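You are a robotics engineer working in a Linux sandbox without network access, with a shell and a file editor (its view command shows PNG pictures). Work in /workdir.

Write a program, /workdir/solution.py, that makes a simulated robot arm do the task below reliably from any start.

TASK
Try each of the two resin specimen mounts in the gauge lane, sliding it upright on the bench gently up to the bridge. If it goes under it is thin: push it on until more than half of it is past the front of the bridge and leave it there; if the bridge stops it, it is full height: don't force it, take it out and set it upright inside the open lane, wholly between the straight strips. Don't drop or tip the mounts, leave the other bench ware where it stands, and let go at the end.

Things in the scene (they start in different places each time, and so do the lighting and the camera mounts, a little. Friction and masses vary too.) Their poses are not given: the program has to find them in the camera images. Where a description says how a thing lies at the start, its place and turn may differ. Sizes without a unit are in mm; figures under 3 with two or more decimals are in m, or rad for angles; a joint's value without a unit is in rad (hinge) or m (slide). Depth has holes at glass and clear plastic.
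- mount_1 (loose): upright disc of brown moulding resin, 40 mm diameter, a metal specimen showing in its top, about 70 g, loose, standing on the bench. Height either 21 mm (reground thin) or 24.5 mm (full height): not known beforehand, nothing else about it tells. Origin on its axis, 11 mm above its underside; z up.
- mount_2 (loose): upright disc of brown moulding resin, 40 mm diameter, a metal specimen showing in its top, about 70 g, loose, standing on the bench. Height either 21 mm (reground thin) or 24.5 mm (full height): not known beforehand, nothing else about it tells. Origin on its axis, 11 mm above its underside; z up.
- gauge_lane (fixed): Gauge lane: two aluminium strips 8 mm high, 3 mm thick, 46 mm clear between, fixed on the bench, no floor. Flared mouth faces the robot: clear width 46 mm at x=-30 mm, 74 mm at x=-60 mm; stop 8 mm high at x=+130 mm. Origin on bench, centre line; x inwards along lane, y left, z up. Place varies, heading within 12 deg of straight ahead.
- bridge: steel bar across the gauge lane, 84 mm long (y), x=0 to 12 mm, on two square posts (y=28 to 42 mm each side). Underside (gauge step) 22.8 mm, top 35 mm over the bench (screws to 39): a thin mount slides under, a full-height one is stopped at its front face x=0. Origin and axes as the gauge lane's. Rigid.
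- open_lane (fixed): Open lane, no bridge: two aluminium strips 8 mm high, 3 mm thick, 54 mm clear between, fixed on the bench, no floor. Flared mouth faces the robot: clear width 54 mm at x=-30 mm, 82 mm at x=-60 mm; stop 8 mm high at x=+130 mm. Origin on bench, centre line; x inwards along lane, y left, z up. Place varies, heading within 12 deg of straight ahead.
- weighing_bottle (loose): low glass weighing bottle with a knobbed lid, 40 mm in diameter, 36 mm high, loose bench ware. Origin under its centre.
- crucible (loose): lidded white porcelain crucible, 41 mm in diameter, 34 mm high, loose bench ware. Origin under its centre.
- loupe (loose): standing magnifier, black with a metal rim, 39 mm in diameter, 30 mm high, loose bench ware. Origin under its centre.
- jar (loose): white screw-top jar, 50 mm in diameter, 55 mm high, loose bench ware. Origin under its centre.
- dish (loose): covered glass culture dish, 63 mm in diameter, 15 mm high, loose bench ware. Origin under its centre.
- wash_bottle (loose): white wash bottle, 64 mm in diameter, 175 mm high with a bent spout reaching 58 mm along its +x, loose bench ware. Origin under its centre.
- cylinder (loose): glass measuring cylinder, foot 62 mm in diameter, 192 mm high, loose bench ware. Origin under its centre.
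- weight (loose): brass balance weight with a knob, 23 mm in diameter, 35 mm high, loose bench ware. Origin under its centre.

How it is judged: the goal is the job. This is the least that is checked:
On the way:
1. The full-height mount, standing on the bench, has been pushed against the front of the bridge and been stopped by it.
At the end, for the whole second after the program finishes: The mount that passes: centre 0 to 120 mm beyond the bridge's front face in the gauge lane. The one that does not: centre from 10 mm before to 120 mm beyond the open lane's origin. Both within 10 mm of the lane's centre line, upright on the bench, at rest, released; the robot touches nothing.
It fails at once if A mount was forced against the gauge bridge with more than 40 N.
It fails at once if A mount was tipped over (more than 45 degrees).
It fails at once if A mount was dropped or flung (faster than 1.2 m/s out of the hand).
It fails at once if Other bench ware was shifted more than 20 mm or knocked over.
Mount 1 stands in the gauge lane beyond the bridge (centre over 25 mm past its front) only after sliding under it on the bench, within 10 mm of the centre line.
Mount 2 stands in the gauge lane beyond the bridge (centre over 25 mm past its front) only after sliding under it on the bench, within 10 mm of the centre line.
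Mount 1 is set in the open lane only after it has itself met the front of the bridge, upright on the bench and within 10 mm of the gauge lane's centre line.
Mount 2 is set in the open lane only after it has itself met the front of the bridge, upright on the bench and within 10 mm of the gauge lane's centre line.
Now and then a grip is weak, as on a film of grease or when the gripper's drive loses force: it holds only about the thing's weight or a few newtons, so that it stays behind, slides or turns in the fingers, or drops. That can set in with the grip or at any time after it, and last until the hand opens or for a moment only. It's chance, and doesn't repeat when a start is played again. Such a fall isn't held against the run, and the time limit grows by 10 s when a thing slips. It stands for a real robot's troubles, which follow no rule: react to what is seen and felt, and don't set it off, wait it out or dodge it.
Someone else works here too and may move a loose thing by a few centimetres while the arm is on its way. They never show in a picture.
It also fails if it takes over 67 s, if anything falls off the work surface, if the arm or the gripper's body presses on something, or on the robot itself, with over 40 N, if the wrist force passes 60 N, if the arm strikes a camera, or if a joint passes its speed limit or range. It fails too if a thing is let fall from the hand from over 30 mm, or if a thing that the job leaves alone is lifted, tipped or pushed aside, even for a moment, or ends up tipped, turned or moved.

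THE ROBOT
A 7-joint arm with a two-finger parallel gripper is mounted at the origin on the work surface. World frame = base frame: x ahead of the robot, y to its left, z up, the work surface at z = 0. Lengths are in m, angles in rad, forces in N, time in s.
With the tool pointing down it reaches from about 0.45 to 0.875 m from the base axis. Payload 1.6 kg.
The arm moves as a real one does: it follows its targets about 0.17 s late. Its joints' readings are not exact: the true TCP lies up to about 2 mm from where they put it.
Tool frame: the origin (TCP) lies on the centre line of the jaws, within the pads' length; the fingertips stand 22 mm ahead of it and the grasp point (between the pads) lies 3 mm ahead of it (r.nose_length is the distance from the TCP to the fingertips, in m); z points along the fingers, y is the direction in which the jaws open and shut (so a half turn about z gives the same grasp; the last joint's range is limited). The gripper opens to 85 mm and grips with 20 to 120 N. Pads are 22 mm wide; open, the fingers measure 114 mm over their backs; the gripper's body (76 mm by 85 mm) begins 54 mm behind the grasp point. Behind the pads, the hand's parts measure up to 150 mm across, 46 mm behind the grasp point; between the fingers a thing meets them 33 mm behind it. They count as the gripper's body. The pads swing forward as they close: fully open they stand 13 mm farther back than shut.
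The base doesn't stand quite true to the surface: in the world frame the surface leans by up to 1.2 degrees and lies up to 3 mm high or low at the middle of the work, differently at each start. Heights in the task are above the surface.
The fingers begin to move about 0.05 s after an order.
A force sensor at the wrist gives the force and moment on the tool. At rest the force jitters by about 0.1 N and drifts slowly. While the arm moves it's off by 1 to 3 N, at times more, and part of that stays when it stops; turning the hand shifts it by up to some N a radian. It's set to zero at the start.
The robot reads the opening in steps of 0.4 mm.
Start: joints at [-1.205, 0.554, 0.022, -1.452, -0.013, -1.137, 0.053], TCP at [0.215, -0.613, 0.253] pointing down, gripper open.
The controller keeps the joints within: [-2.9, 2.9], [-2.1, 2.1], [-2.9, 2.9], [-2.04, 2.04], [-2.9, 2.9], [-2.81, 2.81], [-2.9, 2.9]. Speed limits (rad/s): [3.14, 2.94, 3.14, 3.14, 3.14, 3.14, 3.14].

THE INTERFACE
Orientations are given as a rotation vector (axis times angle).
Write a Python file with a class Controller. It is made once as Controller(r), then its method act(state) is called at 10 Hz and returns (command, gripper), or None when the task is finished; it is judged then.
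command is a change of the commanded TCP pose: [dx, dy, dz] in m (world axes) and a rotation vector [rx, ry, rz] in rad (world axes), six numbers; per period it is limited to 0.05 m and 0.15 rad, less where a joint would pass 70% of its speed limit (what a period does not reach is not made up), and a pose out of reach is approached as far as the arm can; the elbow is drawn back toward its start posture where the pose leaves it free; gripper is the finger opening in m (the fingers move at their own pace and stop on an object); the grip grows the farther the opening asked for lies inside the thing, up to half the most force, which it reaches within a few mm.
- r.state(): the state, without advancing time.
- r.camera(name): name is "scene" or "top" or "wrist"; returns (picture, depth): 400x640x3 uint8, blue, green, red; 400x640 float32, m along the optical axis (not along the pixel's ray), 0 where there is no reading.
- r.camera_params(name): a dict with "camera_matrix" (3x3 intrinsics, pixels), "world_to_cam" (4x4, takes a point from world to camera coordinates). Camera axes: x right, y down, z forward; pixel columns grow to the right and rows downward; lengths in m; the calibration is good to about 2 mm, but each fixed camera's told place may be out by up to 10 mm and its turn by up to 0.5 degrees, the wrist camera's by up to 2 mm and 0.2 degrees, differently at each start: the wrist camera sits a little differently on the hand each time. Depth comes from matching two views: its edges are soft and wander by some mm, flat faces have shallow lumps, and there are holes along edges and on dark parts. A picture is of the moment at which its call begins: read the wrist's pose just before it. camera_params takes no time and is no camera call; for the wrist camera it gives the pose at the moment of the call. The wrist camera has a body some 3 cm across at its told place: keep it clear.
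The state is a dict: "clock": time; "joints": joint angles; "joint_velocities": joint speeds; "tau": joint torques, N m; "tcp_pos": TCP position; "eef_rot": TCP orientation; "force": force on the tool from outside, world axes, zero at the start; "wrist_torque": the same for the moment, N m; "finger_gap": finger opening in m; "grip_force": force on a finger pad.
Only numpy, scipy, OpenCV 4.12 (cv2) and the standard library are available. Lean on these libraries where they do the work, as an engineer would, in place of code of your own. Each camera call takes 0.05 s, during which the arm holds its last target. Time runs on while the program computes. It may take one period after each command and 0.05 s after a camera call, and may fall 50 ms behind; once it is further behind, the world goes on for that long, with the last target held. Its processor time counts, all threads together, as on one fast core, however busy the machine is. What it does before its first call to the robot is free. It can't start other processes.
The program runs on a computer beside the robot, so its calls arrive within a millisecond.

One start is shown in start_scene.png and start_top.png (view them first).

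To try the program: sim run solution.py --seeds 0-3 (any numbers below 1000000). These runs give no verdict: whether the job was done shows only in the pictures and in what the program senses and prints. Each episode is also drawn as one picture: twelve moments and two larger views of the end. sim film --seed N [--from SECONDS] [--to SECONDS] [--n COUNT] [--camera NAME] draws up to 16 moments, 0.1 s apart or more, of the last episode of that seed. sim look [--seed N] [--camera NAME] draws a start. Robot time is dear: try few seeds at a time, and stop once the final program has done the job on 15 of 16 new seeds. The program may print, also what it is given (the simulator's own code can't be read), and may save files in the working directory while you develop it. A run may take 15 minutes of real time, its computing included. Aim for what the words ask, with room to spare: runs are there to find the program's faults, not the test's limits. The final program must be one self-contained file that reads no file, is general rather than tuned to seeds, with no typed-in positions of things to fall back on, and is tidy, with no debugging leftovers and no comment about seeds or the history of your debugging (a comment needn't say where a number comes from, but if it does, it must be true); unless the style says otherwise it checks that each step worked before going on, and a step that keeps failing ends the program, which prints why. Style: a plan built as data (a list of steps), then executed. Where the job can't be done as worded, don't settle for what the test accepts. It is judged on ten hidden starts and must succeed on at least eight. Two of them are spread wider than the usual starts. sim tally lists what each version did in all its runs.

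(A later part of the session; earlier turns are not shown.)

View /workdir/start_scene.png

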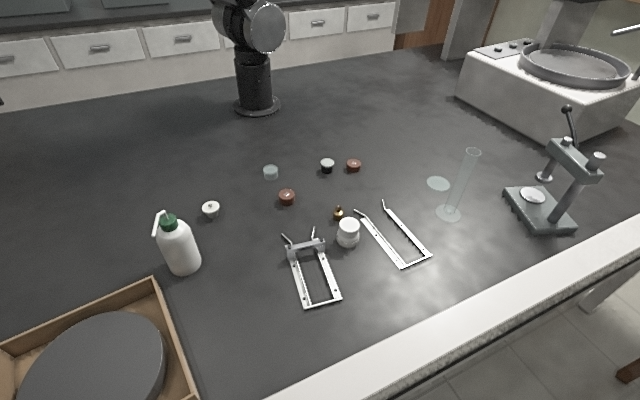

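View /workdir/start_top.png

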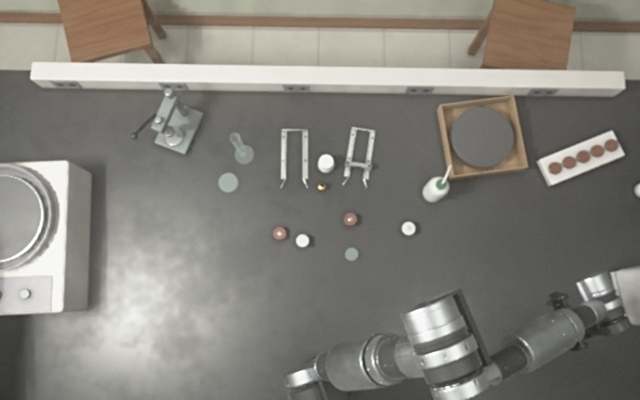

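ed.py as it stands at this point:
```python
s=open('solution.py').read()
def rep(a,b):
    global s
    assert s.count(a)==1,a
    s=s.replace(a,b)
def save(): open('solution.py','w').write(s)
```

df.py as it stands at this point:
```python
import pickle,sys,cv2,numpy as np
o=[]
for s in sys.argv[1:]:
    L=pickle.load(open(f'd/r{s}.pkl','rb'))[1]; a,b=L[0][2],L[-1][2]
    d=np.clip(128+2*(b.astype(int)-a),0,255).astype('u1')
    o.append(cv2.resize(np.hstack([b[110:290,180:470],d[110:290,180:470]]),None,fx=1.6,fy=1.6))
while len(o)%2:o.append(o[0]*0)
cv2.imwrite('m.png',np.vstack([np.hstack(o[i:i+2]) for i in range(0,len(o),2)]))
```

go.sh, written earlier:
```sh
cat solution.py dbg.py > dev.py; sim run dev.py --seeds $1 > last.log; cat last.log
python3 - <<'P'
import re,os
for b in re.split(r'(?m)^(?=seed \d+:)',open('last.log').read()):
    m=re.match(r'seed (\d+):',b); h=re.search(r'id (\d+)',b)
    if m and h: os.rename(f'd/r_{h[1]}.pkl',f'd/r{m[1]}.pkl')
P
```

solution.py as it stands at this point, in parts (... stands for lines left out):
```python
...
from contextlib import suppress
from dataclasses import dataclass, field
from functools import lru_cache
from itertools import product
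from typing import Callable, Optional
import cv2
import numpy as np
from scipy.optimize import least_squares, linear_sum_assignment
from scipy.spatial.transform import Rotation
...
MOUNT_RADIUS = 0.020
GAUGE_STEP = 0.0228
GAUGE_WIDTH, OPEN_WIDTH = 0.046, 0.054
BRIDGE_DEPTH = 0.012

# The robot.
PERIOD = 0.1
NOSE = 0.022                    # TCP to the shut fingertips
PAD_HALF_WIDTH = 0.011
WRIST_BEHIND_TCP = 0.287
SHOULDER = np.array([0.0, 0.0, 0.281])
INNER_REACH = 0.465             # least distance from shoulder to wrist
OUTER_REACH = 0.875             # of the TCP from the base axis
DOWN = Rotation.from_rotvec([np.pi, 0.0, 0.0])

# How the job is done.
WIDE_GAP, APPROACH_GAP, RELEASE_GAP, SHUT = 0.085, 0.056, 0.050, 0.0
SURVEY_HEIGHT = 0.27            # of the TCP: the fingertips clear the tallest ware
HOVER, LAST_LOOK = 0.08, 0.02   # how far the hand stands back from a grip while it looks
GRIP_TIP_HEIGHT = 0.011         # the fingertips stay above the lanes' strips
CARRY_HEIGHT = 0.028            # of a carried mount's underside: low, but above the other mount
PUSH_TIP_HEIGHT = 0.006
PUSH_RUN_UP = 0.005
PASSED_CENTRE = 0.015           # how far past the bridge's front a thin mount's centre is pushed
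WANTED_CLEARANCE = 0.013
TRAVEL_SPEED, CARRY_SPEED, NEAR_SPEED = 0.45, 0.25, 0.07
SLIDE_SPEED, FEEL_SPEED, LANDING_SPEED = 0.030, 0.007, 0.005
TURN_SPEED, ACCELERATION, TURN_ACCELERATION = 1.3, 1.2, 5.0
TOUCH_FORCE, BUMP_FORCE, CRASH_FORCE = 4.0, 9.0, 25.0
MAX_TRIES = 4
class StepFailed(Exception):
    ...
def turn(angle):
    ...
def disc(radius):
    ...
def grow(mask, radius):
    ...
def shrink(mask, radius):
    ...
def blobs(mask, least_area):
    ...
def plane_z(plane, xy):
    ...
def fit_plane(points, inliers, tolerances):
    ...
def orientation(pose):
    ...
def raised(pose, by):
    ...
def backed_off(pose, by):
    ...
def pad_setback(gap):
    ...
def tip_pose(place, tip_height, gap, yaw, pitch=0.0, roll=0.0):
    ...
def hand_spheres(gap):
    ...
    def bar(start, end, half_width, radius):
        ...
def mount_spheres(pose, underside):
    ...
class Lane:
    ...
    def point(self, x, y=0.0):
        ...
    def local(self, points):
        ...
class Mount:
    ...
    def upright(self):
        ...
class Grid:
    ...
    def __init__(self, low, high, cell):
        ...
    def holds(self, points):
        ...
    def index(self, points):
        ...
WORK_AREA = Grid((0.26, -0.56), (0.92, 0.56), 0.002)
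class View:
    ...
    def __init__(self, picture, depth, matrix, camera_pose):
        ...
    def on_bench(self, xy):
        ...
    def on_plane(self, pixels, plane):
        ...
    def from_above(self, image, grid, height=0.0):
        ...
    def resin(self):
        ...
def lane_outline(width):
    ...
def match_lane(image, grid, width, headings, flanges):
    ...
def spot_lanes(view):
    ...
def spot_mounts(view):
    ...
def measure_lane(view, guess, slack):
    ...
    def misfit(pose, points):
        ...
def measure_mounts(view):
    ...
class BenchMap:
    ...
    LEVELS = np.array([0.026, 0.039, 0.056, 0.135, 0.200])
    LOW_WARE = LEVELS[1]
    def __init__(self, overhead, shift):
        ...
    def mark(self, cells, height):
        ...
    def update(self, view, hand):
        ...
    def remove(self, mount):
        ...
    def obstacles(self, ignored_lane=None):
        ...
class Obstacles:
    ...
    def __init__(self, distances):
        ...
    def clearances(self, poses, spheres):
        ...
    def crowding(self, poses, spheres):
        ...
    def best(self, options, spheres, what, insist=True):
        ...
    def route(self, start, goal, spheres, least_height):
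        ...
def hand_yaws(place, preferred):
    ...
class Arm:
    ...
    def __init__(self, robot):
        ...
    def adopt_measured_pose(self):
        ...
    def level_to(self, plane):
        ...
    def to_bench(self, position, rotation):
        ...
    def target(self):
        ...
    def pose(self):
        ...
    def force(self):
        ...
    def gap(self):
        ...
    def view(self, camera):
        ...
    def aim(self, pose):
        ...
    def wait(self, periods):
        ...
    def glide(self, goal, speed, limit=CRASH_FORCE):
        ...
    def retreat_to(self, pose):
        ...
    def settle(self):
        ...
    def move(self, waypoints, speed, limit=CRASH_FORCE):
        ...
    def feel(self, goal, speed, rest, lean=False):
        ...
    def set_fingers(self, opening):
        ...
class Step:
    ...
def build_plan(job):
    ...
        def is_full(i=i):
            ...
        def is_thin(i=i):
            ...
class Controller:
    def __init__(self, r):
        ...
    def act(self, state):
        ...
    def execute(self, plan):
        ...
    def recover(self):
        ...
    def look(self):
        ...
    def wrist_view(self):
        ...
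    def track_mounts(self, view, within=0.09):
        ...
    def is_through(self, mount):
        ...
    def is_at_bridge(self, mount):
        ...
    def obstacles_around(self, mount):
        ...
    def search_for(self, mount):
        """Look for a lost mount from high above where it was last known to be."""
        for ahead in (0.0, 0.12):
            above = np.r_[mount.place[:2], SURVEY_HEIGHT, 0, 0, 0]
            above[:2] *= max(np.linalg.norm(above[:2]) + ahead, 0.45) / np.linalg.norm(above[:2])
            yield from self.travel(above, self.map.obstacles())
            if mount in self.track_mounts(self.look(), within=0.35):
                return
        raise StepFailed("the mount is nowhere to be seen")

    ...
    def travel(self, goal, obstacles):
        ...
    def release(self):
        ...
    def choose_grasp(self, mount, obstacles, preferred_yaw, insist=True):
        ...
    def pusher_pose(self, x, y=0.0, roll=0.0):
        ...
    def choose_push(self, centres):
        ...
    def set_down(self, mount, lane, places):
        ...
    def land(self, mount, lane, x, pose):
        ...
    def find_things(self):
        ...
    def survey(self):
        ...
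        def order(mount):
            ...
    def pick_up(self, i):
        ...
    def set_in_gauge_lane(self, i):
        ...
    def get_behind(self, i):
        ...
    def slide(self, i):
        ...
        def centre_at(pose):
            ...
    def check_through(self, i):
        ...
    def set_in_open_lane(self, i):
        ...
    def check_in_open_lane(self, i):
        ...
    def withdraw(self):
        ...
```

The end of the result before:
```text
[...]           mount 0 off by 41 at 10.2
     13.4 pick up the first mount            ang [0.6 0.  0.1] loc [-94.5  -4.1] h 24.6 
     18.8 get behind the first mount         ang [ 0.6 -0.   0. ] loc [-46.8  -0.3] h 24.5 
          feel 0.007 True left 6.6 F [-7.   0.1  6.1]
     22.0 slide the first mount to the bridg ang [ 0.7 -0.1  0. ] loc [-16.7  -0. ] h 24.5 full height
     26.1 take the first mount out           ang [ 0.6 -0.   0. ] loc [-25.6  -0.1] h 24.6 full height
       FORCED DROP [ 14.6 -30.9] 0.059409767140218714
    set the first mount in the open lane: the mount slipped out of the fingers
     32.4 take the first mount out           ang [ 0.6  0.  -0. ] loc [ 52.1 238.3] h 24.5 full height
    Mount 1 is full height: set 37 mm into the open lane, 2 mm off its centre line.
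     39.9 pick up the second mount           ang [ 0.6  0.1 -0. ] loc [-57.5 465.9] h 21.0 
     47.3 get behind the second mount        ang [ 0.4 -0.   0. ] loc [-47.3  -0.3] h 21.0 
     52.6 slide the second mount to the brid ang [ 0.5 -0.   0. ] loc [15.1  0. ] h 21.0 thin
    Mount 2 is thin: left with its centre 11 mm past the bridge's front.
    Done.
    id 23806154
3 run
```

```bash
cd /workdir; sim film --seed 109 --from 27 --to 30 --n 12 --camera wrist
```

View /workdir/pics/film_48_109.png

```bash
cd /workdir; ls -t pics | head -6
```

```text
picture: /workdir/pics/part_1_109.png
```

```text
The path /workdir/pics/film_48_109.png does not exist. Please provide a valid path.
```

```text
part_1_109.png
film_50_110.png
film_50_109.png
film_50_108.png
film_47_107.png
film_47_106.png
```

View /workdir/pics/part_1_109.png

View /workdir/pics/film_50_109.png

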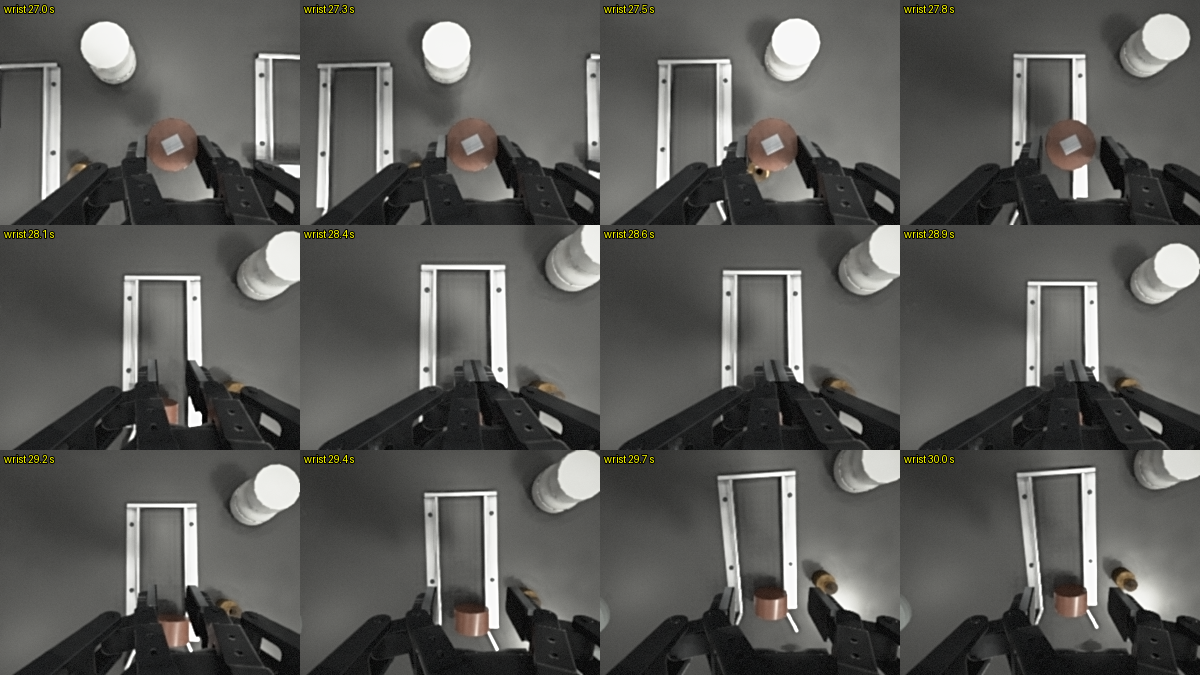

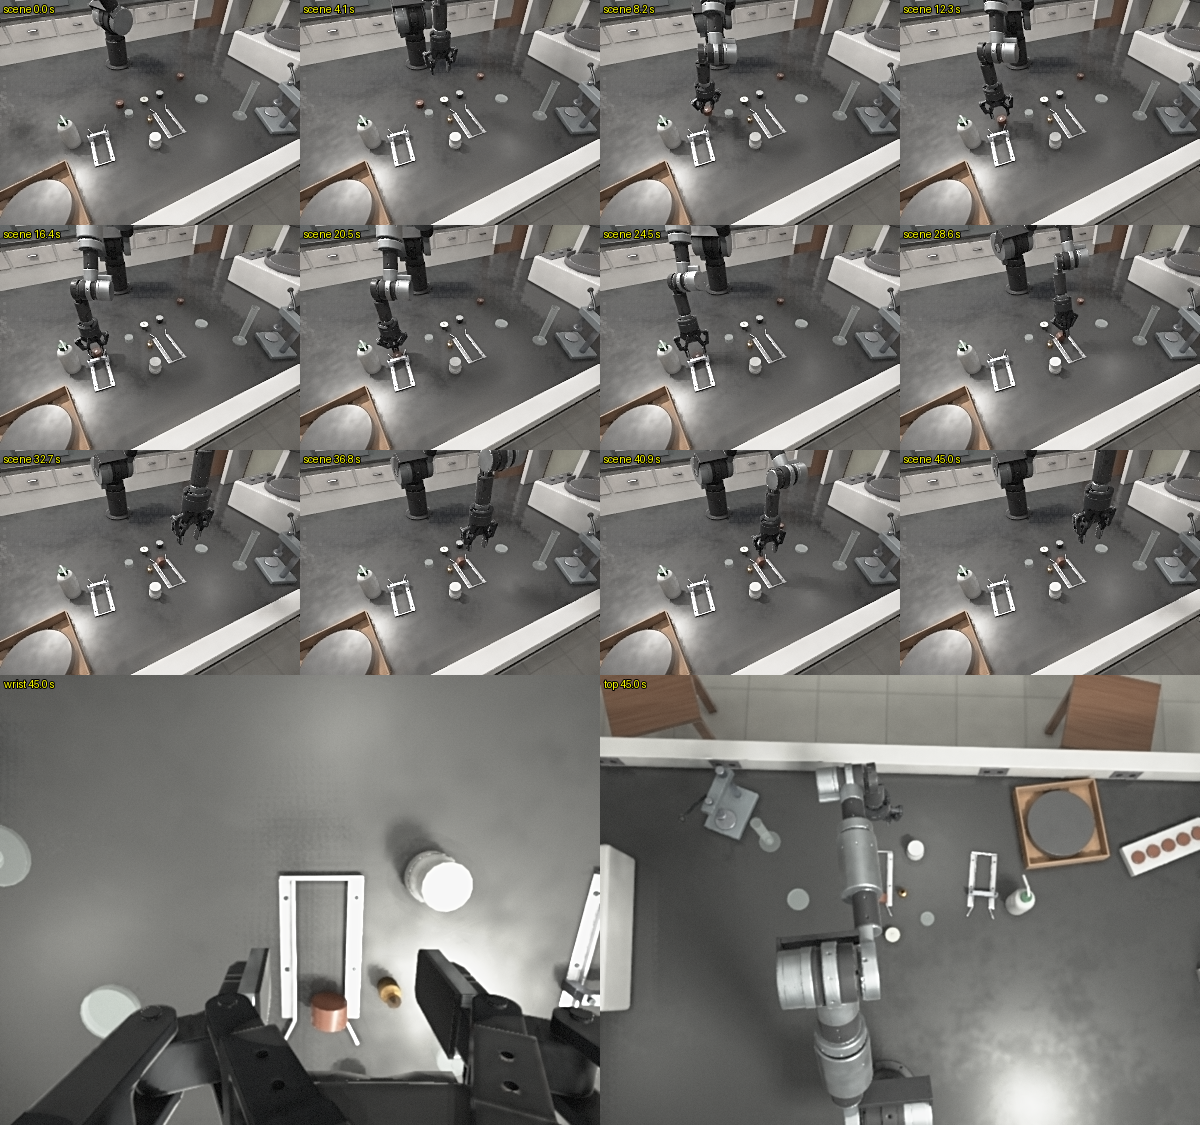

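```bash
cd /workdir; sed -i 's/"the mount is nowhere to be seen"/"the mount is not to be seen standing upright near where it was"/' solution.py; awk 'length>110{print FILENAME": "FNR}' solution.py; python3 -m pyflakes solution.py 2>&1 | head; sed -n '/^class BenchMap/,$p' solution.py | head -330
```

```bash
cd /workdir; sed -n '/^class Controller/,$p' solution.py
```

```text
solution.py: 926
class BenchMap:
    """What stands on the bench, as upright columns whose heights are rounded up to a few levels."""

    LEVELS = np.array([0.026, 0.039, 0.056, 0.135, 0.200])
    LOW_WARE = LEVELS[1]

    def __init__(self, overhead, shift):
        """Start from the overhead picture, whose places are out by the given shift."""
        grid = WORK_AREA
        seen = Grid(grid.low - shift, grid.low - shift + np.array(grid.shape) * grid.cell, grid.cell)
        height = cv2.medianBlur(overhead.height, 3)
        robot = grow(height > 0.22, 6)
        solid = overhead.valid & (height > 0.014) & ~robot & seen.holds(overhead.points)
        rounded = np.select([height < 0.045, height < 0.07], self.LEVELS[1:3], height)
        self.heights = np.zeros(grid.shape, np.float32)
        np.maximum.at(self.heights, seen.index(overhead.points[solid]), rounded[solid])
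        self.heights = cv2.dilate(self.heights, disc(2))
        # Glass reads as a hole; it is tall where the hole goes on up the column above it.
        holes = [overhead.from_above(~overhead.valid & ~robot, seen, z) > 0.5 for z in (0, 0.06, 0.12, 0.19)]
        self.mark(grow(shrink(holes[0], 4), 5), self.LOW_WARE)
        self.mark(grow(shrink(holes[0], 12) & np.all(holes, axis=0), 10), self.LEVELS[-1])

    def mark(self, cells, height):
        self.heights[cells] = np.maximum(self.heights[cells], height)

    def update(self, view, hand):
        """Take in a wrist picture; `hand` masks the pixels that show the robot itself."""
        grid = WORK_AREA
        height = cv2.medianBlur(view.height, 3)
        bare = view.from_above((height < 0.0035) & view.valid & ~hand, grid) > 0.7
        # Only the tallest level may overhang bare bench.
        self.heights[shrink(grow(bare, 2), 2) & (self.heights <= self.LEVELS[-2])] = 0
        depth = cv2.medianBlur(view.depth, 3)
        smooth = cv2.morphologyEx(depth, cv2.MORPH_GRADIENT, disc(1)) < 0.008
        solid = (height > 0.012) & view.valid & smooth & ~hand & grid.holds(view.points)
        np.maximum.at(self.heights, grid.index(view.points[solid]), height[solid])
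        for pixels in blobs(grow(shrink(~view.valid, 4), 4) & ~hand, 100):
            foot = view.on_plane(pixels, view.floor + [0, 0, 0.012])
            cells = grid.index(foot)
            if np.ptp(foot[:, :2], axis=0).max() < 0.075 and np.mean(self.heights[cells] > 0) < 0.5:
                self.mark(cells, self.LOW_WARE)     # glass that is not on the map yet

    def remove(self, mount):
        """Take the mount that is being handled off the map."""
        near = np.linalg.norm(WORK_AREA.xy - np.float32(mount.place[:2]), axis=-1) < MOUNT_RADIUS + 0.007
        self.heights[near & (self.heights < 0.045)] = 0

    def obstacles(self, ignored_lane=None):
        """The present obstacles, if need be without a lane's bridge and what lies beyond it."""
        level = np.digitize(self.heights, np.r_[0.012, self.LEVELS[:-1] + 0.002]) - 1
        if ignored_lane is not None:
            inside = (np.abs(ignored_lane.local(WORK_AREA.xy) - [0.06, 0]) < [0.074, 0.046]).all(axis=-1)
            level[inside & (self.heights < 0.045)] = -1
        distances = [cv2.distanceTransform((level != i).astype(np.uint8), cv2.DIST_L2, 5)
                     for i in range(len(self.LEVELS))]
        return Obstacles(np.stack(distances, axis=-1) * WORK_AREA.cell)


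class Obstacles:
    """Chooses hand poses and routes by their distance from the columns of each level."""

    def __init__(self, distances):
        self.distances = np.minimum(distances, 1.0)

    def clearances(self, poses, spheres):
        """For each pose, its clearance from each level and, last, from the arm's inner reach."""
        rotations = orientation(poses).as_matrix()
        centres = poses[:, None, :3] + spheres[:, :3] @ rotations.transpose(0, 2, 1)
        above = np.maximum(centres[..., 2:] - BenchMap.LEVELS, 0)
        gaps = np.sqrt(self.distances[WORK_AREA.index(centres)] ** 2 + above ** 2) - spheres[:, 3:]
        wrists = poses[:, :3] - WRIST_BEHIND_TCP * rotations[:, :, 2]
        return np.c_[gaps.min(axis=1), np.linalg.norm(wrists - SHOULDER, axis=1) - INNER_REACH]

    def crowding(self, poses, spheres):
        """A cost that rises as a run of poses nears anything, and the run's least clearance."""
        least = self.clearances(np.asarray(poses), spheres).min(axis=0)
        return 20 * ((np.maximum(WANTED_CLEARANCE - least, 0) / WANTED_CLEARANCE) ** 2).sum(), least.min()

    def best(self, options, spheres, what, insist=True):
        """Of (cost, poses to check, result) options, the result cheapest with its crowding added."""
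        lowest, clearance, choice = np.inf, 0.0, None
        for cost, poses, result in sorted(options, key=lambda option: option[0]):
            if cost >= lowest:
                break
            crowding, least = self.crowding(poses, spheres)
            if cost + crowding < lowest:
                lowest, clearance, choice = cost + crowding, least, result
        if insist and clearance < -0.002:
            raise StepFailed(f"there is no room for {what}")
        return choice

    def route(self, start, goal, spheres, least_height):
        """Waypoints up, across and down to a goal, going no higher and no farther than needed."""
        line = goal[:2] - start[:2]
        length = np.linalg.norm(line)
        detours = [(0.5, 0.0)]
        if length > 0.06:
            detours += product((0.2, 0.5, 0.8), (-0.12, -0.08, -0.04, 0.04, 0.08, 0.12))
        options = []
        for extra, (share, aside) in product((0, 0.015, 0.03, 0.05, 0.10, 0.15, 0.21), detours):
            corners = np.array([start, start + share * (goal - start), goal])
            corners[1, :2] += aside * turn(np.pi / 2) @ line / max(length, 1e-6)
            corners[:, 2] = np.maximum(corners[:, 2], least_height + extra)
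            if not aside:
                corners = corners[[0, 2]]
            legs = np.diff(corners, axis=0)
            spans = np.linalg.norm(legs[:, :3], axis=1) + 0.07 * np.abs(legs[:, 3])
            poses = np.concatenate([np.linspace(corner, corner + leg, int(span / 0.012) + 2)
                                    for corner, leg, span in zip(corners, legs, spans)])
            options.append((60 * extra + 10 * spans.sum() + 0.5 * len(legs), poses, [*corners, goal]))
        return self.best(options, spheres, "the hand's way")


def hand_yaws(place, preferred):
    """The yaws within the last joint's range at a place, each with the cost of turning to it."""
    azimuth = np.arctan2(place[1], place[0])
    yaws = preferred + np.radians(np.arange(-270, 271, 15))
    return [(yaw, abs(yaw - preferred)) for yaw in yaws if abs(yaw - azimuth) < 2.5 and abs(yaw) < 2.9]


# -------------------------------------------------------------------------------------- motion

class Arm:
    """Moves in the bench frame. The generator methods yield one command per period."""

    def __init__(self, robot):
        self.robot = robot
        self.bench_origin, self.bench_turn = np.zeros(3), Rotation.identity()
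        self.opening = WIDE_GAP
        self.holding = False
        self.adopt_measured_pose()

    def adopt_measured_pose(self):
        state = self.robot.state()
        self.target_pos = np.array(state["tcp_pos"], float)
        self.target_rot = Rotation.from_rotvec(state["eef_rot"])

    def level_to(self, plane):
        """Make a plane given in the world frame the bench frame's z = 0."""
        self.bench_origin = np.array([0.0, 0.0, plane[2]])
        self.bench_turn = Rotation.align_vectors([[-plane[0], -plane[1], 1.0]], [[0, 0, 1.0]])[0]

    def to_bench(self, position, rotation):
        back = self.bench_turn.inv()
        return np.r_[back.apply(position - self.bench_origin), (back * rotation * DOWN.inv()).as_euler("ZYX")]

    @property
    def target(self):
        return self.to_bench(self.target_pos, self.target_rot)

    @property
    def pose(self):
        state = self.robot.state()
        return self.to_bench(state["tcp_pos"], Rotation.from_rotvec(state["eef_rot"]))

    @property
    def force(self):
        return self.bench_turn.inv().apply(self.robot.state()["force"])

    @property
    def gap(self):
        return self.robot.state()["finger_gap"]

    def view(self, camera):
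        params = self.robot.camera_params(camera)
        picture, depth = self.robot.camera(camera)
        pose = np.linalg.inv(params["world_to_cam"])
        back = self.bench_turn.inv().as_matrix()
        pose[:3, :3], pose[:3, 3] = back @ pose[:3, :3], back @ (pose[:3, 3] - self.bench_origin)
        return View(picture, depth, params["camera_matrix"], pose)

    def aim(self, pose):
        """Spend one period heading for a pose."""
        position = self.bench_origin + self.bench_turn.apply(pose[:3])
        rotation = self.bench_turn * orientation(pose)
        command = np.r_[position - self.target_pos, (rotation * self.target_rot.inv()).as_rotvec()]
        self.target_pos, self.target_rot = position, rotation
        yield command, self.opening
        if self.holding and self.gap < 1.5 * MOUNT_RADIUS:
            self.holding = False
            raise StepFailed("the mount slipped out of the fingers")

    def wait(self, periods):
        for _ in range(periods):
            yield from self.aim(self.target)

    def glide(self, goal, speed, limit=CRASH_FORCE):
        """Send the target along a straight line with a smooth start and stop."""
        start, rest = self.target, self.force
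        span = np.array([np.linalg.norm((goal - start)[:3]), np.linalg.norm((goal - start)[3:])]) + 1e-9
        if span[0] < 1e-4 and span[1] < 1e-3:
            return
        pace = np.min([speed, TURN_SPEED] / span)
        urge = np.min([ACCELERATION, TURN_ACCELERATION] / span)
        pace = min(pace, np.sqrt(urge))
        periods = int(np.ceil((1 / pace + pace / urge) / PERIOD))
        times = (np.arange(periods) + 0.5) * PERIOD
        rates = np.minimum(pace, urge * np.minimum(times, times[::-1]))
        for share in np.cumsum(rates) / rates.sum():
            previous = self.pose
            yield from self.aim(start + share * (goal - start))
            if np.linalg.norm(self.force - rest) > limit:
                yield from self.retreat_to(previous)
                raise StepFailed("the hand ran into something")

    def retreat_to(self, pose):
        periods = int(np.linalg.norm((pose - self.target)[:3]) / 0.04) + 1
        for waypoint in np.linspace(self.target, pose, periods + 1)[1:]:
            yield from self.aim(waypoint)

    def settle(self):
        """Wait for the arm to catch up; tell whether it has reached its target."""
        weights = [1, 1, 1, 0.1, 0.1, 0.1]
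        for _ in range(8):
            before = self.pose
            yield from self.wait(1)
            error = np.linalg.norm((self.pose - self.target) * weights)
            if error < 0.002 and np.linalg.norm((self.pose - before) * weights) < 0.002:
                break
        return error < 0.003

    def move(self, waypoints, speed, limit=CRASH_FORCE):
        """Go through waypoints and come to rest at the last."""
        for waypoint in waypoints:
            yield from self.glide(waypoint, speed, limit)
        if not (yield from self.settle()):
            self.adopt_measured_pose()
            yield from self.glide(waypoints[-1], NEAR_SPEED, limit)
            if not (yield from self.settle()):
                self.adopt_measured_pose()
                raise StepFailed("the arm does not reach its target")

    def feel(self, goal, speed, rest, lean=False):
        """Go steadily towards a pose; stop and return True if something resists.

        `rest` is the force with nothing touched. With `lean` the hand keeps up its light
        pressure for a period, and goes on if the resistance does not last.
        """
        start = self.target
        length = np.linalg.norm((goal - start)[:3]) + 1e-9
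        direction = (goal - start)[:3] / length
        for waypoint in np.linspace(start, goal, int(np.ceil(length / speed / PERIOD)) + 1)[1:]:
            yield from self.aim(waypoint)
            if (rest - self.force) @ direction > TOUCH_FORCE:
                if not lean:
                    yield from self.aim(np.r_[self.pose[:3], waypoint[3:]])
                    return True
                yield from self.wait(1)
                if (rest - self.force) @ direction > TOUCH_FORCE:
                    return True
        return False

    def set_fingers(self, opening):
        """Order an opening and wait until the fingers have reached it or stopped on something."""
        self.opening = opening
        for period in range(15):
            before = self.gap
            if abs(before - opening) < 0.0015:
                return
            yield from self.wait(1)
            if period >= 1 and abs(self.gap - before) < 0.0005:
                return


# ---------------------------------------------------------------------------------------- plan

@dataclass
class Step:
    name: str
    action: Callable                        # generator that raises StepFailed if it did not work
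    args: tuple = ()
    when: Callable = lambda: True
    retry_from: Optional[str] = None        # the step to go back to; by default this one
    tries: int = field(default=0, init=False)


def build_plan(job):
    plan = [Step("find the lanes and mounts", job.find_things),
            Step("survey the bench", job.survey, retry_from="find the lanes and mounts")]
    for i, name in enumerate(("first mount", "second mount")):
        def is_full(i=i):
            return job.mounts[i].verdict == "full height"

        def is_thin(i=i):
            return job.mounts[i].verdict == "thin"

        pick, slide, take = f"pick up the {name}", f"slide the {name} to the bridge", f"take the {name} out"
        plan += [
            Step(pick, job.pick_up, (i,)),
            Step(f"set the {name} in the gauge lane", job.set_in_gauge_lane, (i,), retry_from=pick),
            Step(f"get behind the {name}", job.get_behind, (i,), retry_from=pick),
            Step(slide, job.slide, (i,), retry_from=f"get behind the {name}"),
            Step(f"check that the {name} is through", job.check_through, (i,), is_thin,
                 retry_from=f"get behind the {name}"),
            Step(take, job.pick_up, (i,), is_full),
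            Step(f"set the {name} in the open lane", job.set_in_open_lane, (i,), is_full, take),
            Step(f"check the {name} in the open lane", job.check_in_open_lane, (i,), is_full, take),
        ]
    return plan + [Step("withdraw", job.withdraw)]


class Controller:
    def __init__(self, r):
        self.arm = Arm(r)
        self.home = self.arm.target
        self.overhead = self.map = self.gauge_lane = self.open_lane = None
        self.mounts = []
        self.load = None                    # the held mount, as spheres in the tool frame
        self.hang = 0.0                     # how far its underside is below the TCP
        self.commands = self.execute(build_plan(self))

    def act(self, state):
        return next(self.commands, None)

    def execute(self, plan):
        names = [step.name for step in plan]
        index = 0
        while index < len(plan):
            step = plan[index]
            try:
                if step.when():
                    yield from step.action(*step.args)
                index += 1
            except StepFailed as failure:
                step.tries += 1
                print(f"{step.name}: {failure}")
                yield from self.recover()
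                if step.tries >= MAX_TRIES:
                    print(f"Giving up: could not {step.name} in {MAX_TRIES} tries.")
                    return
```

```text
class Controller:
    def __init__(self, r):
        self.arm = Arm(r)
        self.home = self.arm.target
        self.overhead = self.map = self.gauge_lane = self.open_lane = None
        self.mounts = []
        self.load = None                    # the held mount, as spheres in the tool frame
        self.hang = 0.0                     # how far its underside is below the TCP
        self.commands = self.execute(build_plan(self))

    def act(self, state):
        return next(self.commands, None)

    def execute(self, plan):
        names = [step.name for step in plan]
        index = 0
        while index < len(plan):
            step = plan[index]
            try:
                if step.when():
                    yield from step.action(*step.args)
                index += 1
            except StepFailed as failure:
                step.tries += 1
                print(f"{step.name}: {failure}")
                yield from self.recover()
                if step.tries >= MAX_TRIES:
                    print(f"Giving up: could not {step.name} in {MAX_TRIES} tries.")
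                    return
                index = names.index(step.retry_from or step.name)
        print("Done.")

    def recover(self):
        """Put down whatever is still held and lift the hand clear of the low ware."""
        arm = self.arm
        try:
            yield from arm.wait(2)
            if arm.holding:
                on_bench = raised(arm.target, self.hang - arm.target[2] - 0.003)
                yield from arm.feel(on_bench, SLIDE_SPEED, arm.force)
                yield from self.release()
            yield from arm.move([raised(arm.target, max(0.10 - arm.target[2], 0))], CARRY_SPEED)
        except StepFailed as failure:
            print(f"while recovering: {failure}")

    # Looking.

    def look(self):
        """Take a wrist picture with the hand empty and bring the map up to date."""
        view, hand = self.wrist_view()
        self.map.update(view, hand)
        return view

    def wrist_view(self):
        pose = self.arm.pose
        view = self.arm.view("wrist")
        to_tool = orientation(pose).inv().as_matrix()
        in_tool = cv2.transform(view.points, np.c_[to_tool, -to_tool @ pose[:3]])
        hand = cv2.inRange(in_tool, (-0.045, -0.080, -0.15), (0.045, 0.080, NOSE + 0.004)) > 0
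        return view, grow(hand & view.valid, 8)

    def track_mounts(self, view, within=0.09):
        """Pair the mounts in a picture with the known ones; return those that were seen."""
        known = [mount for mount in self.mounts if mount.verdict != "thin"]
        seen = [mount for mount in measure_mounts(view) if not self.is_through(mount)]
        if not seen or not known:
            return []
        apart = np.array([[np.linalg.norm((a.place - b.place)[:2]) for b in seen] for a in known])
        pairs = [(known[i], seen[j]) for i, j in zip(*linear_sum_assignment(np.minimum(apart, within)))
                 if apart[i, j] < within]
        for mount, sighting in pairs:
            mount.place, mount.height, mount.tilt = sighting.place, sighting.height, sighting.tilt
        return [mount for mount, _ in pairs]

    def is_through(self, mount):
        x, y = self.gauge_lane.local(mount.place)
        return 0 < x < 0.13 and abs(y) < GAUGE_WIDTH / 2

    def is_at_bridge(self, mount):
        x, y = self.gauge_lane.local(mount.place)
        return -0.032 < x < 0 and abs(y) < 0.008

    def obstacles_around(self, mount):
        self.map.remove(mount)
        return self.map.obstacles()

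    def search_for(self, mount):
        """Look for a lost mount from high above where it was last known to be."""
        for ahead in (0.0, 0.12):
            above = np.r_[mount.place[:2], SURVEY_HEIGHT, 0, 0, 0]
            above[:2] *= max(np.linalg.norm(above[:2]) + ahead, 0.45) / np.linalg.norm(above[:2])
            yield from self.travel(above, self.map.obstacles())
            if mount in self.track_mounts(self.look(), within=0.35):
                return
        raise StepFailed("the mount is not to be seen standing upright near where it was")

    # Moving.

    def travel(self, goal, obstacles):
        """Take the empty hand to a pose, above the low ware."""
        arm = self.arm
        spheres = hand_spheres(max(arm.opening, round(arm.gap, 2)))
        least_height = 0.065 if np.linalg.norm((goal - arm.target)[:2]) < 0.06 else 0.095
        yield from arm.move(obstacles.route(arm.target, goal, spheres, least_height), TRAVEL_SPEED)

    def release(self):
        self.arm.holding = False
        yield from self.arm.set_fingers(RELEASE_GAP)
        if self.arm.gap < RELEASE_GAP - 0.004:
            raise StepFailed("the fingers do not open")

    def choose_grasp(self, mount, obstacles, preferred_yaw, insist=True):
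        lane, place = self.gauge_lane, mount.place
        yaws = hand_yaws(place, preferred_yaw)
        if self.is_at_bridge(mount):
            # Between the strips the jaws shut across the lane and on its centre line.
            place = np.r_[lane.point(lane.local(place)[0])[:2], place[2]]
            yaws = [(lane.heading + askew, 8 * abs(askew)) for askew in np.radians([0, 8, -8, 16, -16])]
        tip_height = max(GRIP_TIP_HEIGHT, mount.height - 0.014)
        options = []
        for (yaw, cost), pitch in product(yaws, np.radians([0, 6, -6, 12, -12, 20, -20, -30])):
            grasp = tip_pose(place, tip_height, 2 * MOUNT_RADIUS, yaw, pitch)
            approach = np.linspace(grasp, backed_off(grasp, HOVER), 5)
            options.append((cost + 14 * abs(pitch), approach, grasp))
        return obstacles.best(options, hand_spheres(APPROACH_GAP), "a grip on the mount", insist)

    def pusher_pose(self, x, y=0.0, roll=0.0):
        """The pose with the shut fingers' leading edge at a place in the gauge lane."""
        lane = self.gauge_lane
        return tip_pose(lane.point(x - PAD_HALF_WIDTH, y), PUSH_TIP_HEIGHT, SHUT, lane.heading, 0.0, roll)

    def choose_push(self, centres):
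        """The mount's start along the gauge lane and the hand's roll that leave most room to push."""
        options = []
        for (rank, x), roll in product(enumerate(centres), np.radians([0, 8, -8, 16, -16, 24, -24])):
            stroke = np.linspace(self.pusher_pose(x - MOUNT_RADIUS - PUSH_RUN_UP, roll=roll),
                                 self.pusher_pose(PASSED_CENTRE - MOUNT_RADIUS, roll=roll), 7)
            options.append((2 * rank + 8 * abs(roll), stroke, (x, roll)))
        return self.map.obstacles(self.gauge_lane).best(options, hand_spheres(SHUT), "pushing")

    def set_down(self, mount, lane, places):
        """Carry the held mount to the roomiest of some places along a lane and stand it there."""
        arm = self.arm
        held, obstacles = arm.target, self.map.obstacles()
        offset = (held[:2] - mount.place[:2]) @ turn(held[3])
        options = []
        for rank, x in enumerate(places):
            place = lane.point(x)
            for yaw, cost in hand_yaws(place, lane.heading):
                pose = np.r_[place[:2] + turn(yaw) @ offset, place[2] + self.hang, yaw, held[4:]]
                cost += 0.5 * (rank + abs(yaw - held[3]))
                options.append((cost, [pose, raised(pose, 0.03)], (pose, x)))
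        spheres = np.r_[hand_spheres(RELEASE_GAP), self.load]
        pose, x = obstacles.best(options, spheres, "setting the mount down")
        spheres = np.r_[hand_spheres(2 * MOUNT_RADIUS), self.load]
        route = obstacles.route(held, raised(pose, 0.020), spheres, self.hang + CARRY_HEIGHT)
        try:
            yield from arm.move(route, CARRY_SPEED)
        except StepFailed:
            mount.place = np.r_[arm.pose[:2], 0.0]
            raise
        mount.place = lane.point(x)
        yield from self.land(mount, lane, x, pose)

    def land(self, mount, lane, x, pose):
        """Lower the held mount onto a place in a lane and let go; `pose` is the planned hand pose."""
        arm = self.arm
        now, view = arm.pose, arm.view("wrist")
        with suppress(StepFailed):          # if the hand hides the strips, the survey will do
            mount.place = measure_lane(view, lane, slack=0.006).point(x)
        # The mount may have slid or turned in the fingers, so see how it hangs now.
        doubt = 0.010
        for seen in measure_mounts(view):
            if np.linalg.norm(seen.place[:2] - mount.place[:2]) < 0.02:
                pose[:2] = now[:2] + mount.place[:2] - seen.place[:2]
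                pose[2] = max(now[2] - (seen.height - mount.height), pose[2] - 0.001)
                doubt = 0.001 + MOUNT_RADIUS * np.sin(seen.tilt)
        yield from arm.move([np.r_[pose[:2], arm.target[2], pose[3:]], raised(pose, doubt)],
                            NEAR_SPEED, BUMP_FORCE)
        yield from arm.feel(raised(pose, -0.0025), LANDING_SPEED, arm.force)
        yield from self.release()

    # The steps.

    def find_things(self):
        yield from self.arm.move([self.home], TRAVEL_SPEED)     # out of the overhead camera's way
        self.overhead = self.arm.view("top")
        self.gauge_lane, self.open_lane = spot_lanes(self.overhead)
        self.mounts = spot_mounts(self.overhead)[:2]
        if len(self.mounts) < 2:
            raise StepFailed(f"{len(self.mounts)} of the two mounts are to be seen")

    def survey(self):
        """Measure the bench and both lanes with the wrist camera, and map what stands about."""
        arm = self.arm
        rough = sorted([self.gauge_lane, self.open_lane], key=lambda lane: lane.origin[1])
        lanes, views = {}, []
        for guess in rough:
            above = np.r_[guess.point(-0.07)[:2], SURVEY_HEIGHT, 0, 0, 0]
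            yield from arm.move([above], TRAVEL_SPEED)
            if not views:
                arm.level_to(np.zeros(3))
                arm.level_to(arm.view("wrist").floor)
            views.append(self.wrist_view())
            lanes[guess.width] = measure_lane(views[-1][0], guess, slack=0.035)
        shift = np.mean([lanes[guess.width].origin - guess.origin for guess in rough], axis=0)[:2]
        self.gauge_lane, self.open_lane = lanes[GAUGE_WIDTH], lanes[OPEN_WIDTH]
        self.map = BenchMap(self.overhead, shift)
        for mount in self.mounts:
            mount.place = np.r_[mount.place[:2] + shift, 0.0]
        for view, hand in views:
            self.map.update(view, hand)
            self.track_mounts(view)

        # A mount in the way of the gauge lane goes first. Otherwise the one that looks taller
        # does, so that a mount left under the bridge is not nudged by the next.
        def order(mount):
            x, y = self.gauge_lane.local(mount.place)
            return not (-0.125 < x < 0 and abs(y) < 0.06), -mount.height
        self.mounts.sort(key=order)

    def pick_up(self, i):
        arm, mount = self.arm, self.mounts[i]
        arm.opening = APPROACH_GAP
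        obstacles = self.obstacles_around(mount)
        grasp = self.choose_grasp(mount, obstacles, self.gauge_lane.heading, insist=False)
        for _ in range(MAX_TRIES):
            yield from self.travel(backed_off(grasp, HOVER), obstacles)
            seen = mount in self.track_mounts(self.look())
            if not seen:
                yield from self.search_for(mount)
            obstacles = self.obstacles_around(mount)
            earlier, grasp = grasp, self.choose_grasp(mount, obstacles, grasp[3])
            if not seen or np.abs((grasp - earlier) * [1, 1, 1, 0.05, 0.05, 0]).max() > 0.012:
                continue
            # A last look just above it, in case it has been moved meanwhile.
            expected = mount.place
            yield from arm.move([backed_off(grasp, LAST_LOOK)], CARRY_SPEED)
            if mount in self.track_mounts(arm.view("wrist")) and np.linalg.norm(mount.place - expected) < 0.004:
                break
        else:
            raise StepFailed("the mount does not stay where it is seen")
        yield from arm.move([grasp], NEAR_SPEED, BUMP_FORCE)
        # Ease onto it, rising by as much as the pads swing forward while they squeeze.
        for opening, rise in ((0.044, 0), (0.041, 0), (0.039, 0.0006), (0.037, 0.0012)):
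            arm.opening = opening
            yield from arm.aim(raised(grasp, rise))
        yield from arm.set_fingers(SHUT)
        if not 0.034 < arm.gap < 0.043:
            gap = arm.gap
            yield from arm.set_fingers(APPROACH_GAP)
            raise StepFailed(f"the fingers shut to {gap * 1000:.0f} mm, not on the mount")
        arm.holding = True
        self.hang = grasp[2] - mount.place[2]
        self.load = mount_spheres(grasp, mount.place)
        # Ease a mount that stands against the bridge away from it while lifting.
        away = 0.006 * turn(self.gauge_lane.heading)[:, 0] if self.is_at_bridge(mount) else np.zeros(2)
        yield from arm.glide(grasp + np.r_[-away, 0.016, 0, 0, 0], NEAR_SPEED)
        mount.place = mount.place - np.r_[away, 0]

    def set_in_gauge_lane(self, i):
        mount = self.mounts[i]
        x, _ = self.choose_push((-0.047, -0.042, -0.037))
        yield from self.set_down(mount, self.gauge_lane, [x])

    def get_behind(self, i):
        """Shut the fingers and lower them behind the mount in the gauge lane's mouth."""
        arm, mount = self.arm, self.mounts[i]
        mount.verdict = None
        yield from arm.glide(raised(arm.target, max(0.065 - arm.target[2], 0)), CARRY_SPEED)
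        yield from arm.wait(2)
        self.look()                         # between the open fingers, at where they are to go
        arm.opening = SHUT
        obstacles = self.obstacles_around(mount)
        x = self.gauge_lane.local(mount.place)[0]
        _, roll = self.choose_push([x])
        above = raised(self.pusher_pose(x - MOUNT_RADIUS - PUSH_RUN_UP, roll=roll), 0.045)
        yield from self.travel(above, obstacles)
        yield from arm.set_fingers(SHUT)
        view = self.look()
        self.gauge_lane = measure_lane(view, self.gauge_lane, slack=0.008)
        if mount not in self.track_mounts(view):
            raise StepFailed("the mount is not in the gauge lane")
        x, y = self.gauge_lane.local(mount.place)
        if not (-0.065 < x < 0 and abs(y) < 0.009 and mount.upright):
            raise StepFailed("the mount does not stand on the gauge lane's centre line")
        behind = self.pusher_pose(x - MOUNT_RADIUS - PUSH_RUN_UP, roll=roll)
        yield from arm.glide(raised(behind, 0.025), CARRY_SPEED)
        yield from arm.move([behind], NEAR_SPEED, BUMP_FORCE)

    def slide(self, i):
        """Push the mount along the lane, creeping where it would meet the bridge."""
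        arm, mount, lane = self.arm, self.mounts[i], self.gauge_lane
        roll, rest = arm.target[5], arm.force

        def centre_at(pose):
            tips = backed_off(pose, -NOSE)
            return lane.local(tips[:3])[0] + PAD_HALF_WIDTH + MOUNT_RADIUS

        self.map.remove(mount)
        stopped = False
        for centre, speed in ((-MOUNT_RADIUS - 0.004, SLIDE_SPEED), (-MOUNT_RADIUS + 0.010, FEEL_SPEED),
                              (PASSED_CENTRE - 0.003, SLIDE_SPEED), (PASSED_CENTRE, FEEL_SPEED)):
            if stopped or centre <= centre_at(arm.target):
                continue
            goal = self.pusher_pose(centre - MOUNT_RADIUS, roll=roll)
            if speed == FEEL_SPEED or (yield from arm.feel(goal, speed, rest)):
                stopped = yield from arm.feel(goal, FEEL_SPEED, rest, lean=True)
        if not stopped:
            yield from arm.wait(3)
        centre = centre_at(arm.pose)
        mount.place = lane.point(centre)
        clear = self.pusher_pose(centre - MOUNT_RADIUS - 0.008, roll=roll)
        yield from arm.glide(clear, NEAR_SPEED, np.inf)
        yield from arm.glide(raised(clear, 0.045), CARRY_SPEED)
        if centre > PASSED_CENTRE / 2:
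            mount.verdict = "thin"
        elif stopped and abs(centre + MOUNT_RADIUS) < 0.008:
            mount.verdict = "full height"
        else:
            raise StepFailed(f"the mount stuck with its centre at {centre * 1000:.0f} mm")

    def check_through(self, i):
        yield from self.arm.settle()
        view = self.look()
        x, y = self.gauge_lane.local(view.points[view.resin() & (np.abs(view.height - 0.021) < 0.004)]).T
        x = x[(np.abs(y) < GAUGE_WIDTH / 2) & (x > -0.06)]
        if np.sum(x > MOUNT_RADIUS + 0.005) < 100 or np.sum(x < -MOUNT_RADIUS + 0.005) > 100:
            raise StepFailed("the mount is not well past the front of the bridge")
        print(f"Mount {i + 1} is thin: left with its centre "
              f"{(np.percentile(x, 99.5) - MOUNT_RADIUS) * 1000:.0f} mm past the bridge's front.")

    def set_in_open_lane(self, i):
        yield from self.set_down(self.mounts[i], self.open_lane, (0.035, 0.020, 0.060, 0.090))

    def check_in_open_lane(self, i):
        arm, mount = self.arm, self.mounts[i]
        yield from arm.move([backed_off(arm.target, 0.06)], CARRY_SPEED)
        if mount not in self.track_mounts(self.look()):
            raise StepFailed("the mount is not in the open lane")
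        x, y = self.open_lane.local(mount.place)
        if not (0 < x < 0.11 and abs(y) < 0.008 and mount.upright):
            raise StepFailed("the mount does not stand between the straight strips")
        print(f"Mount {i + 1} is full height: set {x * 1000:.0f} mm into the open lane, "
              f"{abs(y) * 1000:.0f} mm off its centre line.")

    def withdraw(self):
        yield from self.arm.move([raised(self.arm.target, 0.04)], CARRY_SPEED)
```

```bash
cd /workdir; python3 - <<'E'
from ed import *
import ed
def between(a,b,new):
    i=ed.s.index(a); j=ed.s.index(b,i); ed.s=ed.s[:i]+new+ed.s[j:]
between("INNER_REACH =","DOWN =","INNER_REACH, OUTER_REACH = 0.465, 0.875     # from the shoulder to the wrist\n")
rep("""        return np.c_[gaps.min(axis=1), np.linalg.norm(wrists - SHOULDER, axis=1) - INNER_REACH]
""","""        reach = np.linalg.norm(wrists - SHOULDER, axis=1)
        return np.c_[gaps.min(axis=1), np.minimum(reach - INNER_REACH, OUTER_REACH - reach)]
""")
rep("from the arm's inner reach.","from the limits of reach.")
rep("def hand_yaws(",'''def lean_to_reach(place):
    """How far the upright hand must lean away from the base to work at a place close to it."""
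    shortfall = INNER_REACH + WANTED_CLEARANCE + 0.005 - np.linalg.norm(place[:2])
    return np.arcsin(np.clip(shortfall / WRIST_BEHIND_TCP, 0, 0.4))


def hand_yaws(''')
rep("""        options = []
        for (yaw, cost), pitch in product(yaws, np.radians([0, 6, -6, 12, -12, 20, -20, -30])):
""","""        # The hand keeps its pitch until it lets go, so that must also do for the lane to come.
        lean = lean_to_reach(self.open_lane.origin if mount.verdict else lane.point(SET_DOWN_PLACES[0]))
        options = []
        for (yaw, cost), pitch in product(yaws, np.radians([0, 6, -6, 12, -12, 20, -20, -30])):
            cost += 200 * max(lean - max(pitch, -0.7 * pitch), 0)
""")
rep("self.choose_push((-0.047, -0.042, -0.037))","self.choose_push(SET_DOWN_PLACES)")
rep("self.open_lane, (0.035, 0.020, 0.060, 0.090))","self.open_lane, OPEN_LANE_PLACES)")
rep("PUSH_TIP_HEIGHT =","""SET_DOWN_PLACES = (-0.047, -0.042, -0.037)          # along the gauge lane, best first
OPEN_LANE_PLACES = (0.035, 0.020, 0.060, 0.090)     # along the open lane, best first
PUSH_TIP_HEIGHT =""")
between("    def pusher_pose","    def choose_push",'''    def pusher_pose(self, centre, roll):
        """The pose in which the shut fingers touch a mount centred at a place along the gauge lane."""
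        lane = self.gauge_lane
        tips = centre - MOUNT_RADIUS - PAD_HALF_WIDTH
        pitch = lean_to_reach(lane.point(tips))
        tips -= (GAUGE_STEP - PUSH_TIP_HEIGHT) * np.tan(pitch)
        return tip_pose(lane.point(tips), PUSH_TIP_HEIGHT, SHUT, lane.heading, pitch, roll)

    def pushed_centre(self, pose):
        """The inverse of `pusher_pose`."""
        tips = self.gauge_lane.local(backed_off(pose, -NOSE)[:3])[0]
        return tips + (GAUGE_STEP - PUSH_TIP_HEIGHT) * np.tan(pose[4]) + PAD_HALF_WIDTH + MOUNT_RADIUS

''')
ed.s=ed.s.replace("self.pusher_pose(x - MOUNT_RADIUS - PUSH_RUN_UP, roll=roll)","self.pusher_pose(x - PUSH_RUN_UP, roll)")
rep("""self.pusher_pose(x - PUSH_RUN_UP, roll),
                                 self.pusher_pose(PASSED_CENTRE - MOUNT_RADIUS, roll=roll), 7)""","""self.pusher_pose(x - PUSH_RUN_UP, roll), self.pusher_pose(PASSED_CENTRE, roll), 7)""")
rep("""            stroke = np.linspace(self.pusher_pose(x - PUSH_RUN_UP, roll), self.pusher_pose(PASSED_CENTRE, roll), 7)
""","""            stroke = [self.pusher_pose(at, roll) for at in np.linspace(x - PUSH_RUN_UP, PASSED_CENTRE, 7)]
""")
between("\n        def centre_at(pose):","        self.map.remove(mount)\n        stopped","")
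ed.s=ed.s.replace("centre_at(","self.pushed_centre(")
rep("self.pusher_pose(centre - MOUNT_RADIUS, roll=roll)","self.pusher_pose(centre, roll)")
rep("self.pusher_pose(centre - MOUNT_RADIUS - 0.008, roll=roll)","self.pusher_pose(centre - 0.008, roll)")
rep("""            if mount in self.track_mounts(arm.view("wrist")) and np.linalg.norm(mount.place - expected) < 0.004:
""","""            seen = mount in self.track_mounts(arm.view("wrist"))
            if seen and np.linalg.norm(mount.place - expected) < 0.004:
""")
save()
E
awk 'length>110{print FNR}' solution.py; echo "INNER_REACH=0.505" >> dbg.py; bash go.sh 11; cp dbg_clean.py dbg.py; bash go.sh 11; python3 df.py 11
```

```text
seed 11: ran (45.99 s, 0.19 s of it while the program computed)
  peaks (forces smoothed over 0.04 s; joint_speed as a share of its limit): {'wrist_N': 15.05, 'joint_speed': 0.28}
  printed:
      7.8 pick up the first mount            ang [-10.5   6.   -0. ] loc [  -4.7 -114.4] h 24.4 
     13.3 get behind the first mount         ang [-10.5  11.1  -0. ] loc [-47.3  -0.8] h 24.5 
          feel 0.007 True left 6.2 F [-7.9  1.7  5.9]
     16.4 slide the first mount to the bridg ang [-10.6   5.5   0.1] loc [-16.1   0. ] h 24.5 full height
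          tight a grip on the mount [73.1  2.8 99.  99.  99.  28.7]
          mount 0 off by 5 at 17.3
     19.7 take the first mount out           ang [-10.5  -0.    0. ] loc [-25.9  -1. ] h 24.5 full height
    Mount 1 is full height: set 36 mm into the open lane, 1 mm off its centre line.
     29.1 pick up the second mount           ang [-10.5  12.   -0.1] loc [-131.4  105.5] h 21.0 
     35.3 get behind the second mount        ang [-10.4  11.   -0. ] loc [-46.9  -0.9] h 21.0 
     40.5 slide the second mount to the brid ang [-10.5  -0.1   0. ] loc [15.2  0. ] h 21.0 thin
    Mount 2 is thin: left with its centre 11 mm past the bridge's front.
    Done.
    id 16520140
seed 11 drawn, picture: /workdir/pics/film_51_11.png
1 run
seed 11: ran (56.28 s, 0.18 s of it while the program computed)
  peaks (forces smoothed over 0.04 s; joint_speed as a share of its limit): {'wrist_N': 14.47, 'joint_speed': 0.29}
  printed:
      7.8 pick up the first mount            ang [-10.5   0.   -0. ] loc [  -5.1 -114.4] h 24.4 
    set the first mount in the gauge lane: the mount slipped out of the fingers
     12.7 pick up the first mount            ang [ 4.5 -0.   0. ] loc [-14.4 -78.4] h 24.5 
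     18.7 get behind the first mount         ang [-10.5   3.1  -0. ] loc [-47.2  -0.8] h 24.5 
          feel 0.007 True left 6.1 F [-6.8  1.6  6.5]
     22.0 slide the first mount to the bridg ang [-10.6  -0.1   0. ] loc [-16.   0.] h 24.5 full height
          tight a grip on the mount [18.6  4.  99.  99.  99.  68.2]
          mount 0 off by 4 at 22.9
     25.3 take the first mount out           ang [-10.6  -0.    0.1] loc [-25.4  -1.5] h 24.5 full height
    set the first mount in the open lane: the mount slipped out of the fingers
          mount 0 off by 5 at 27.0
     29.6 take the first mount out           ang [-10.6  -6.    0. ] loc [-26.   -0.6] h 24.5 full height
    Mount 1 is full height: set 36 mm into the open lane, 1 mm off its centre line.
     39.2 pick up the second mount           ang [-25.6   6.   -0.1] loc [-131.3  106.1] h 21.0 
     45.5 get behind the second mount        ang [-10.4   3.1  -0. ] loc [-47.1  -1. ] h 21.0 
     50.8 slide the second mount to the brid ang [-10.4  -0.1   0. ] loc [15.2  0. ] h 21.0 thin
    Mount 2 is thin: left with its centre 11 mm past the bridge's front.
    Done.
    id 45968884
seed 11 drawn, picture: /workdir/pics/film_52_11.png
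1 run
```

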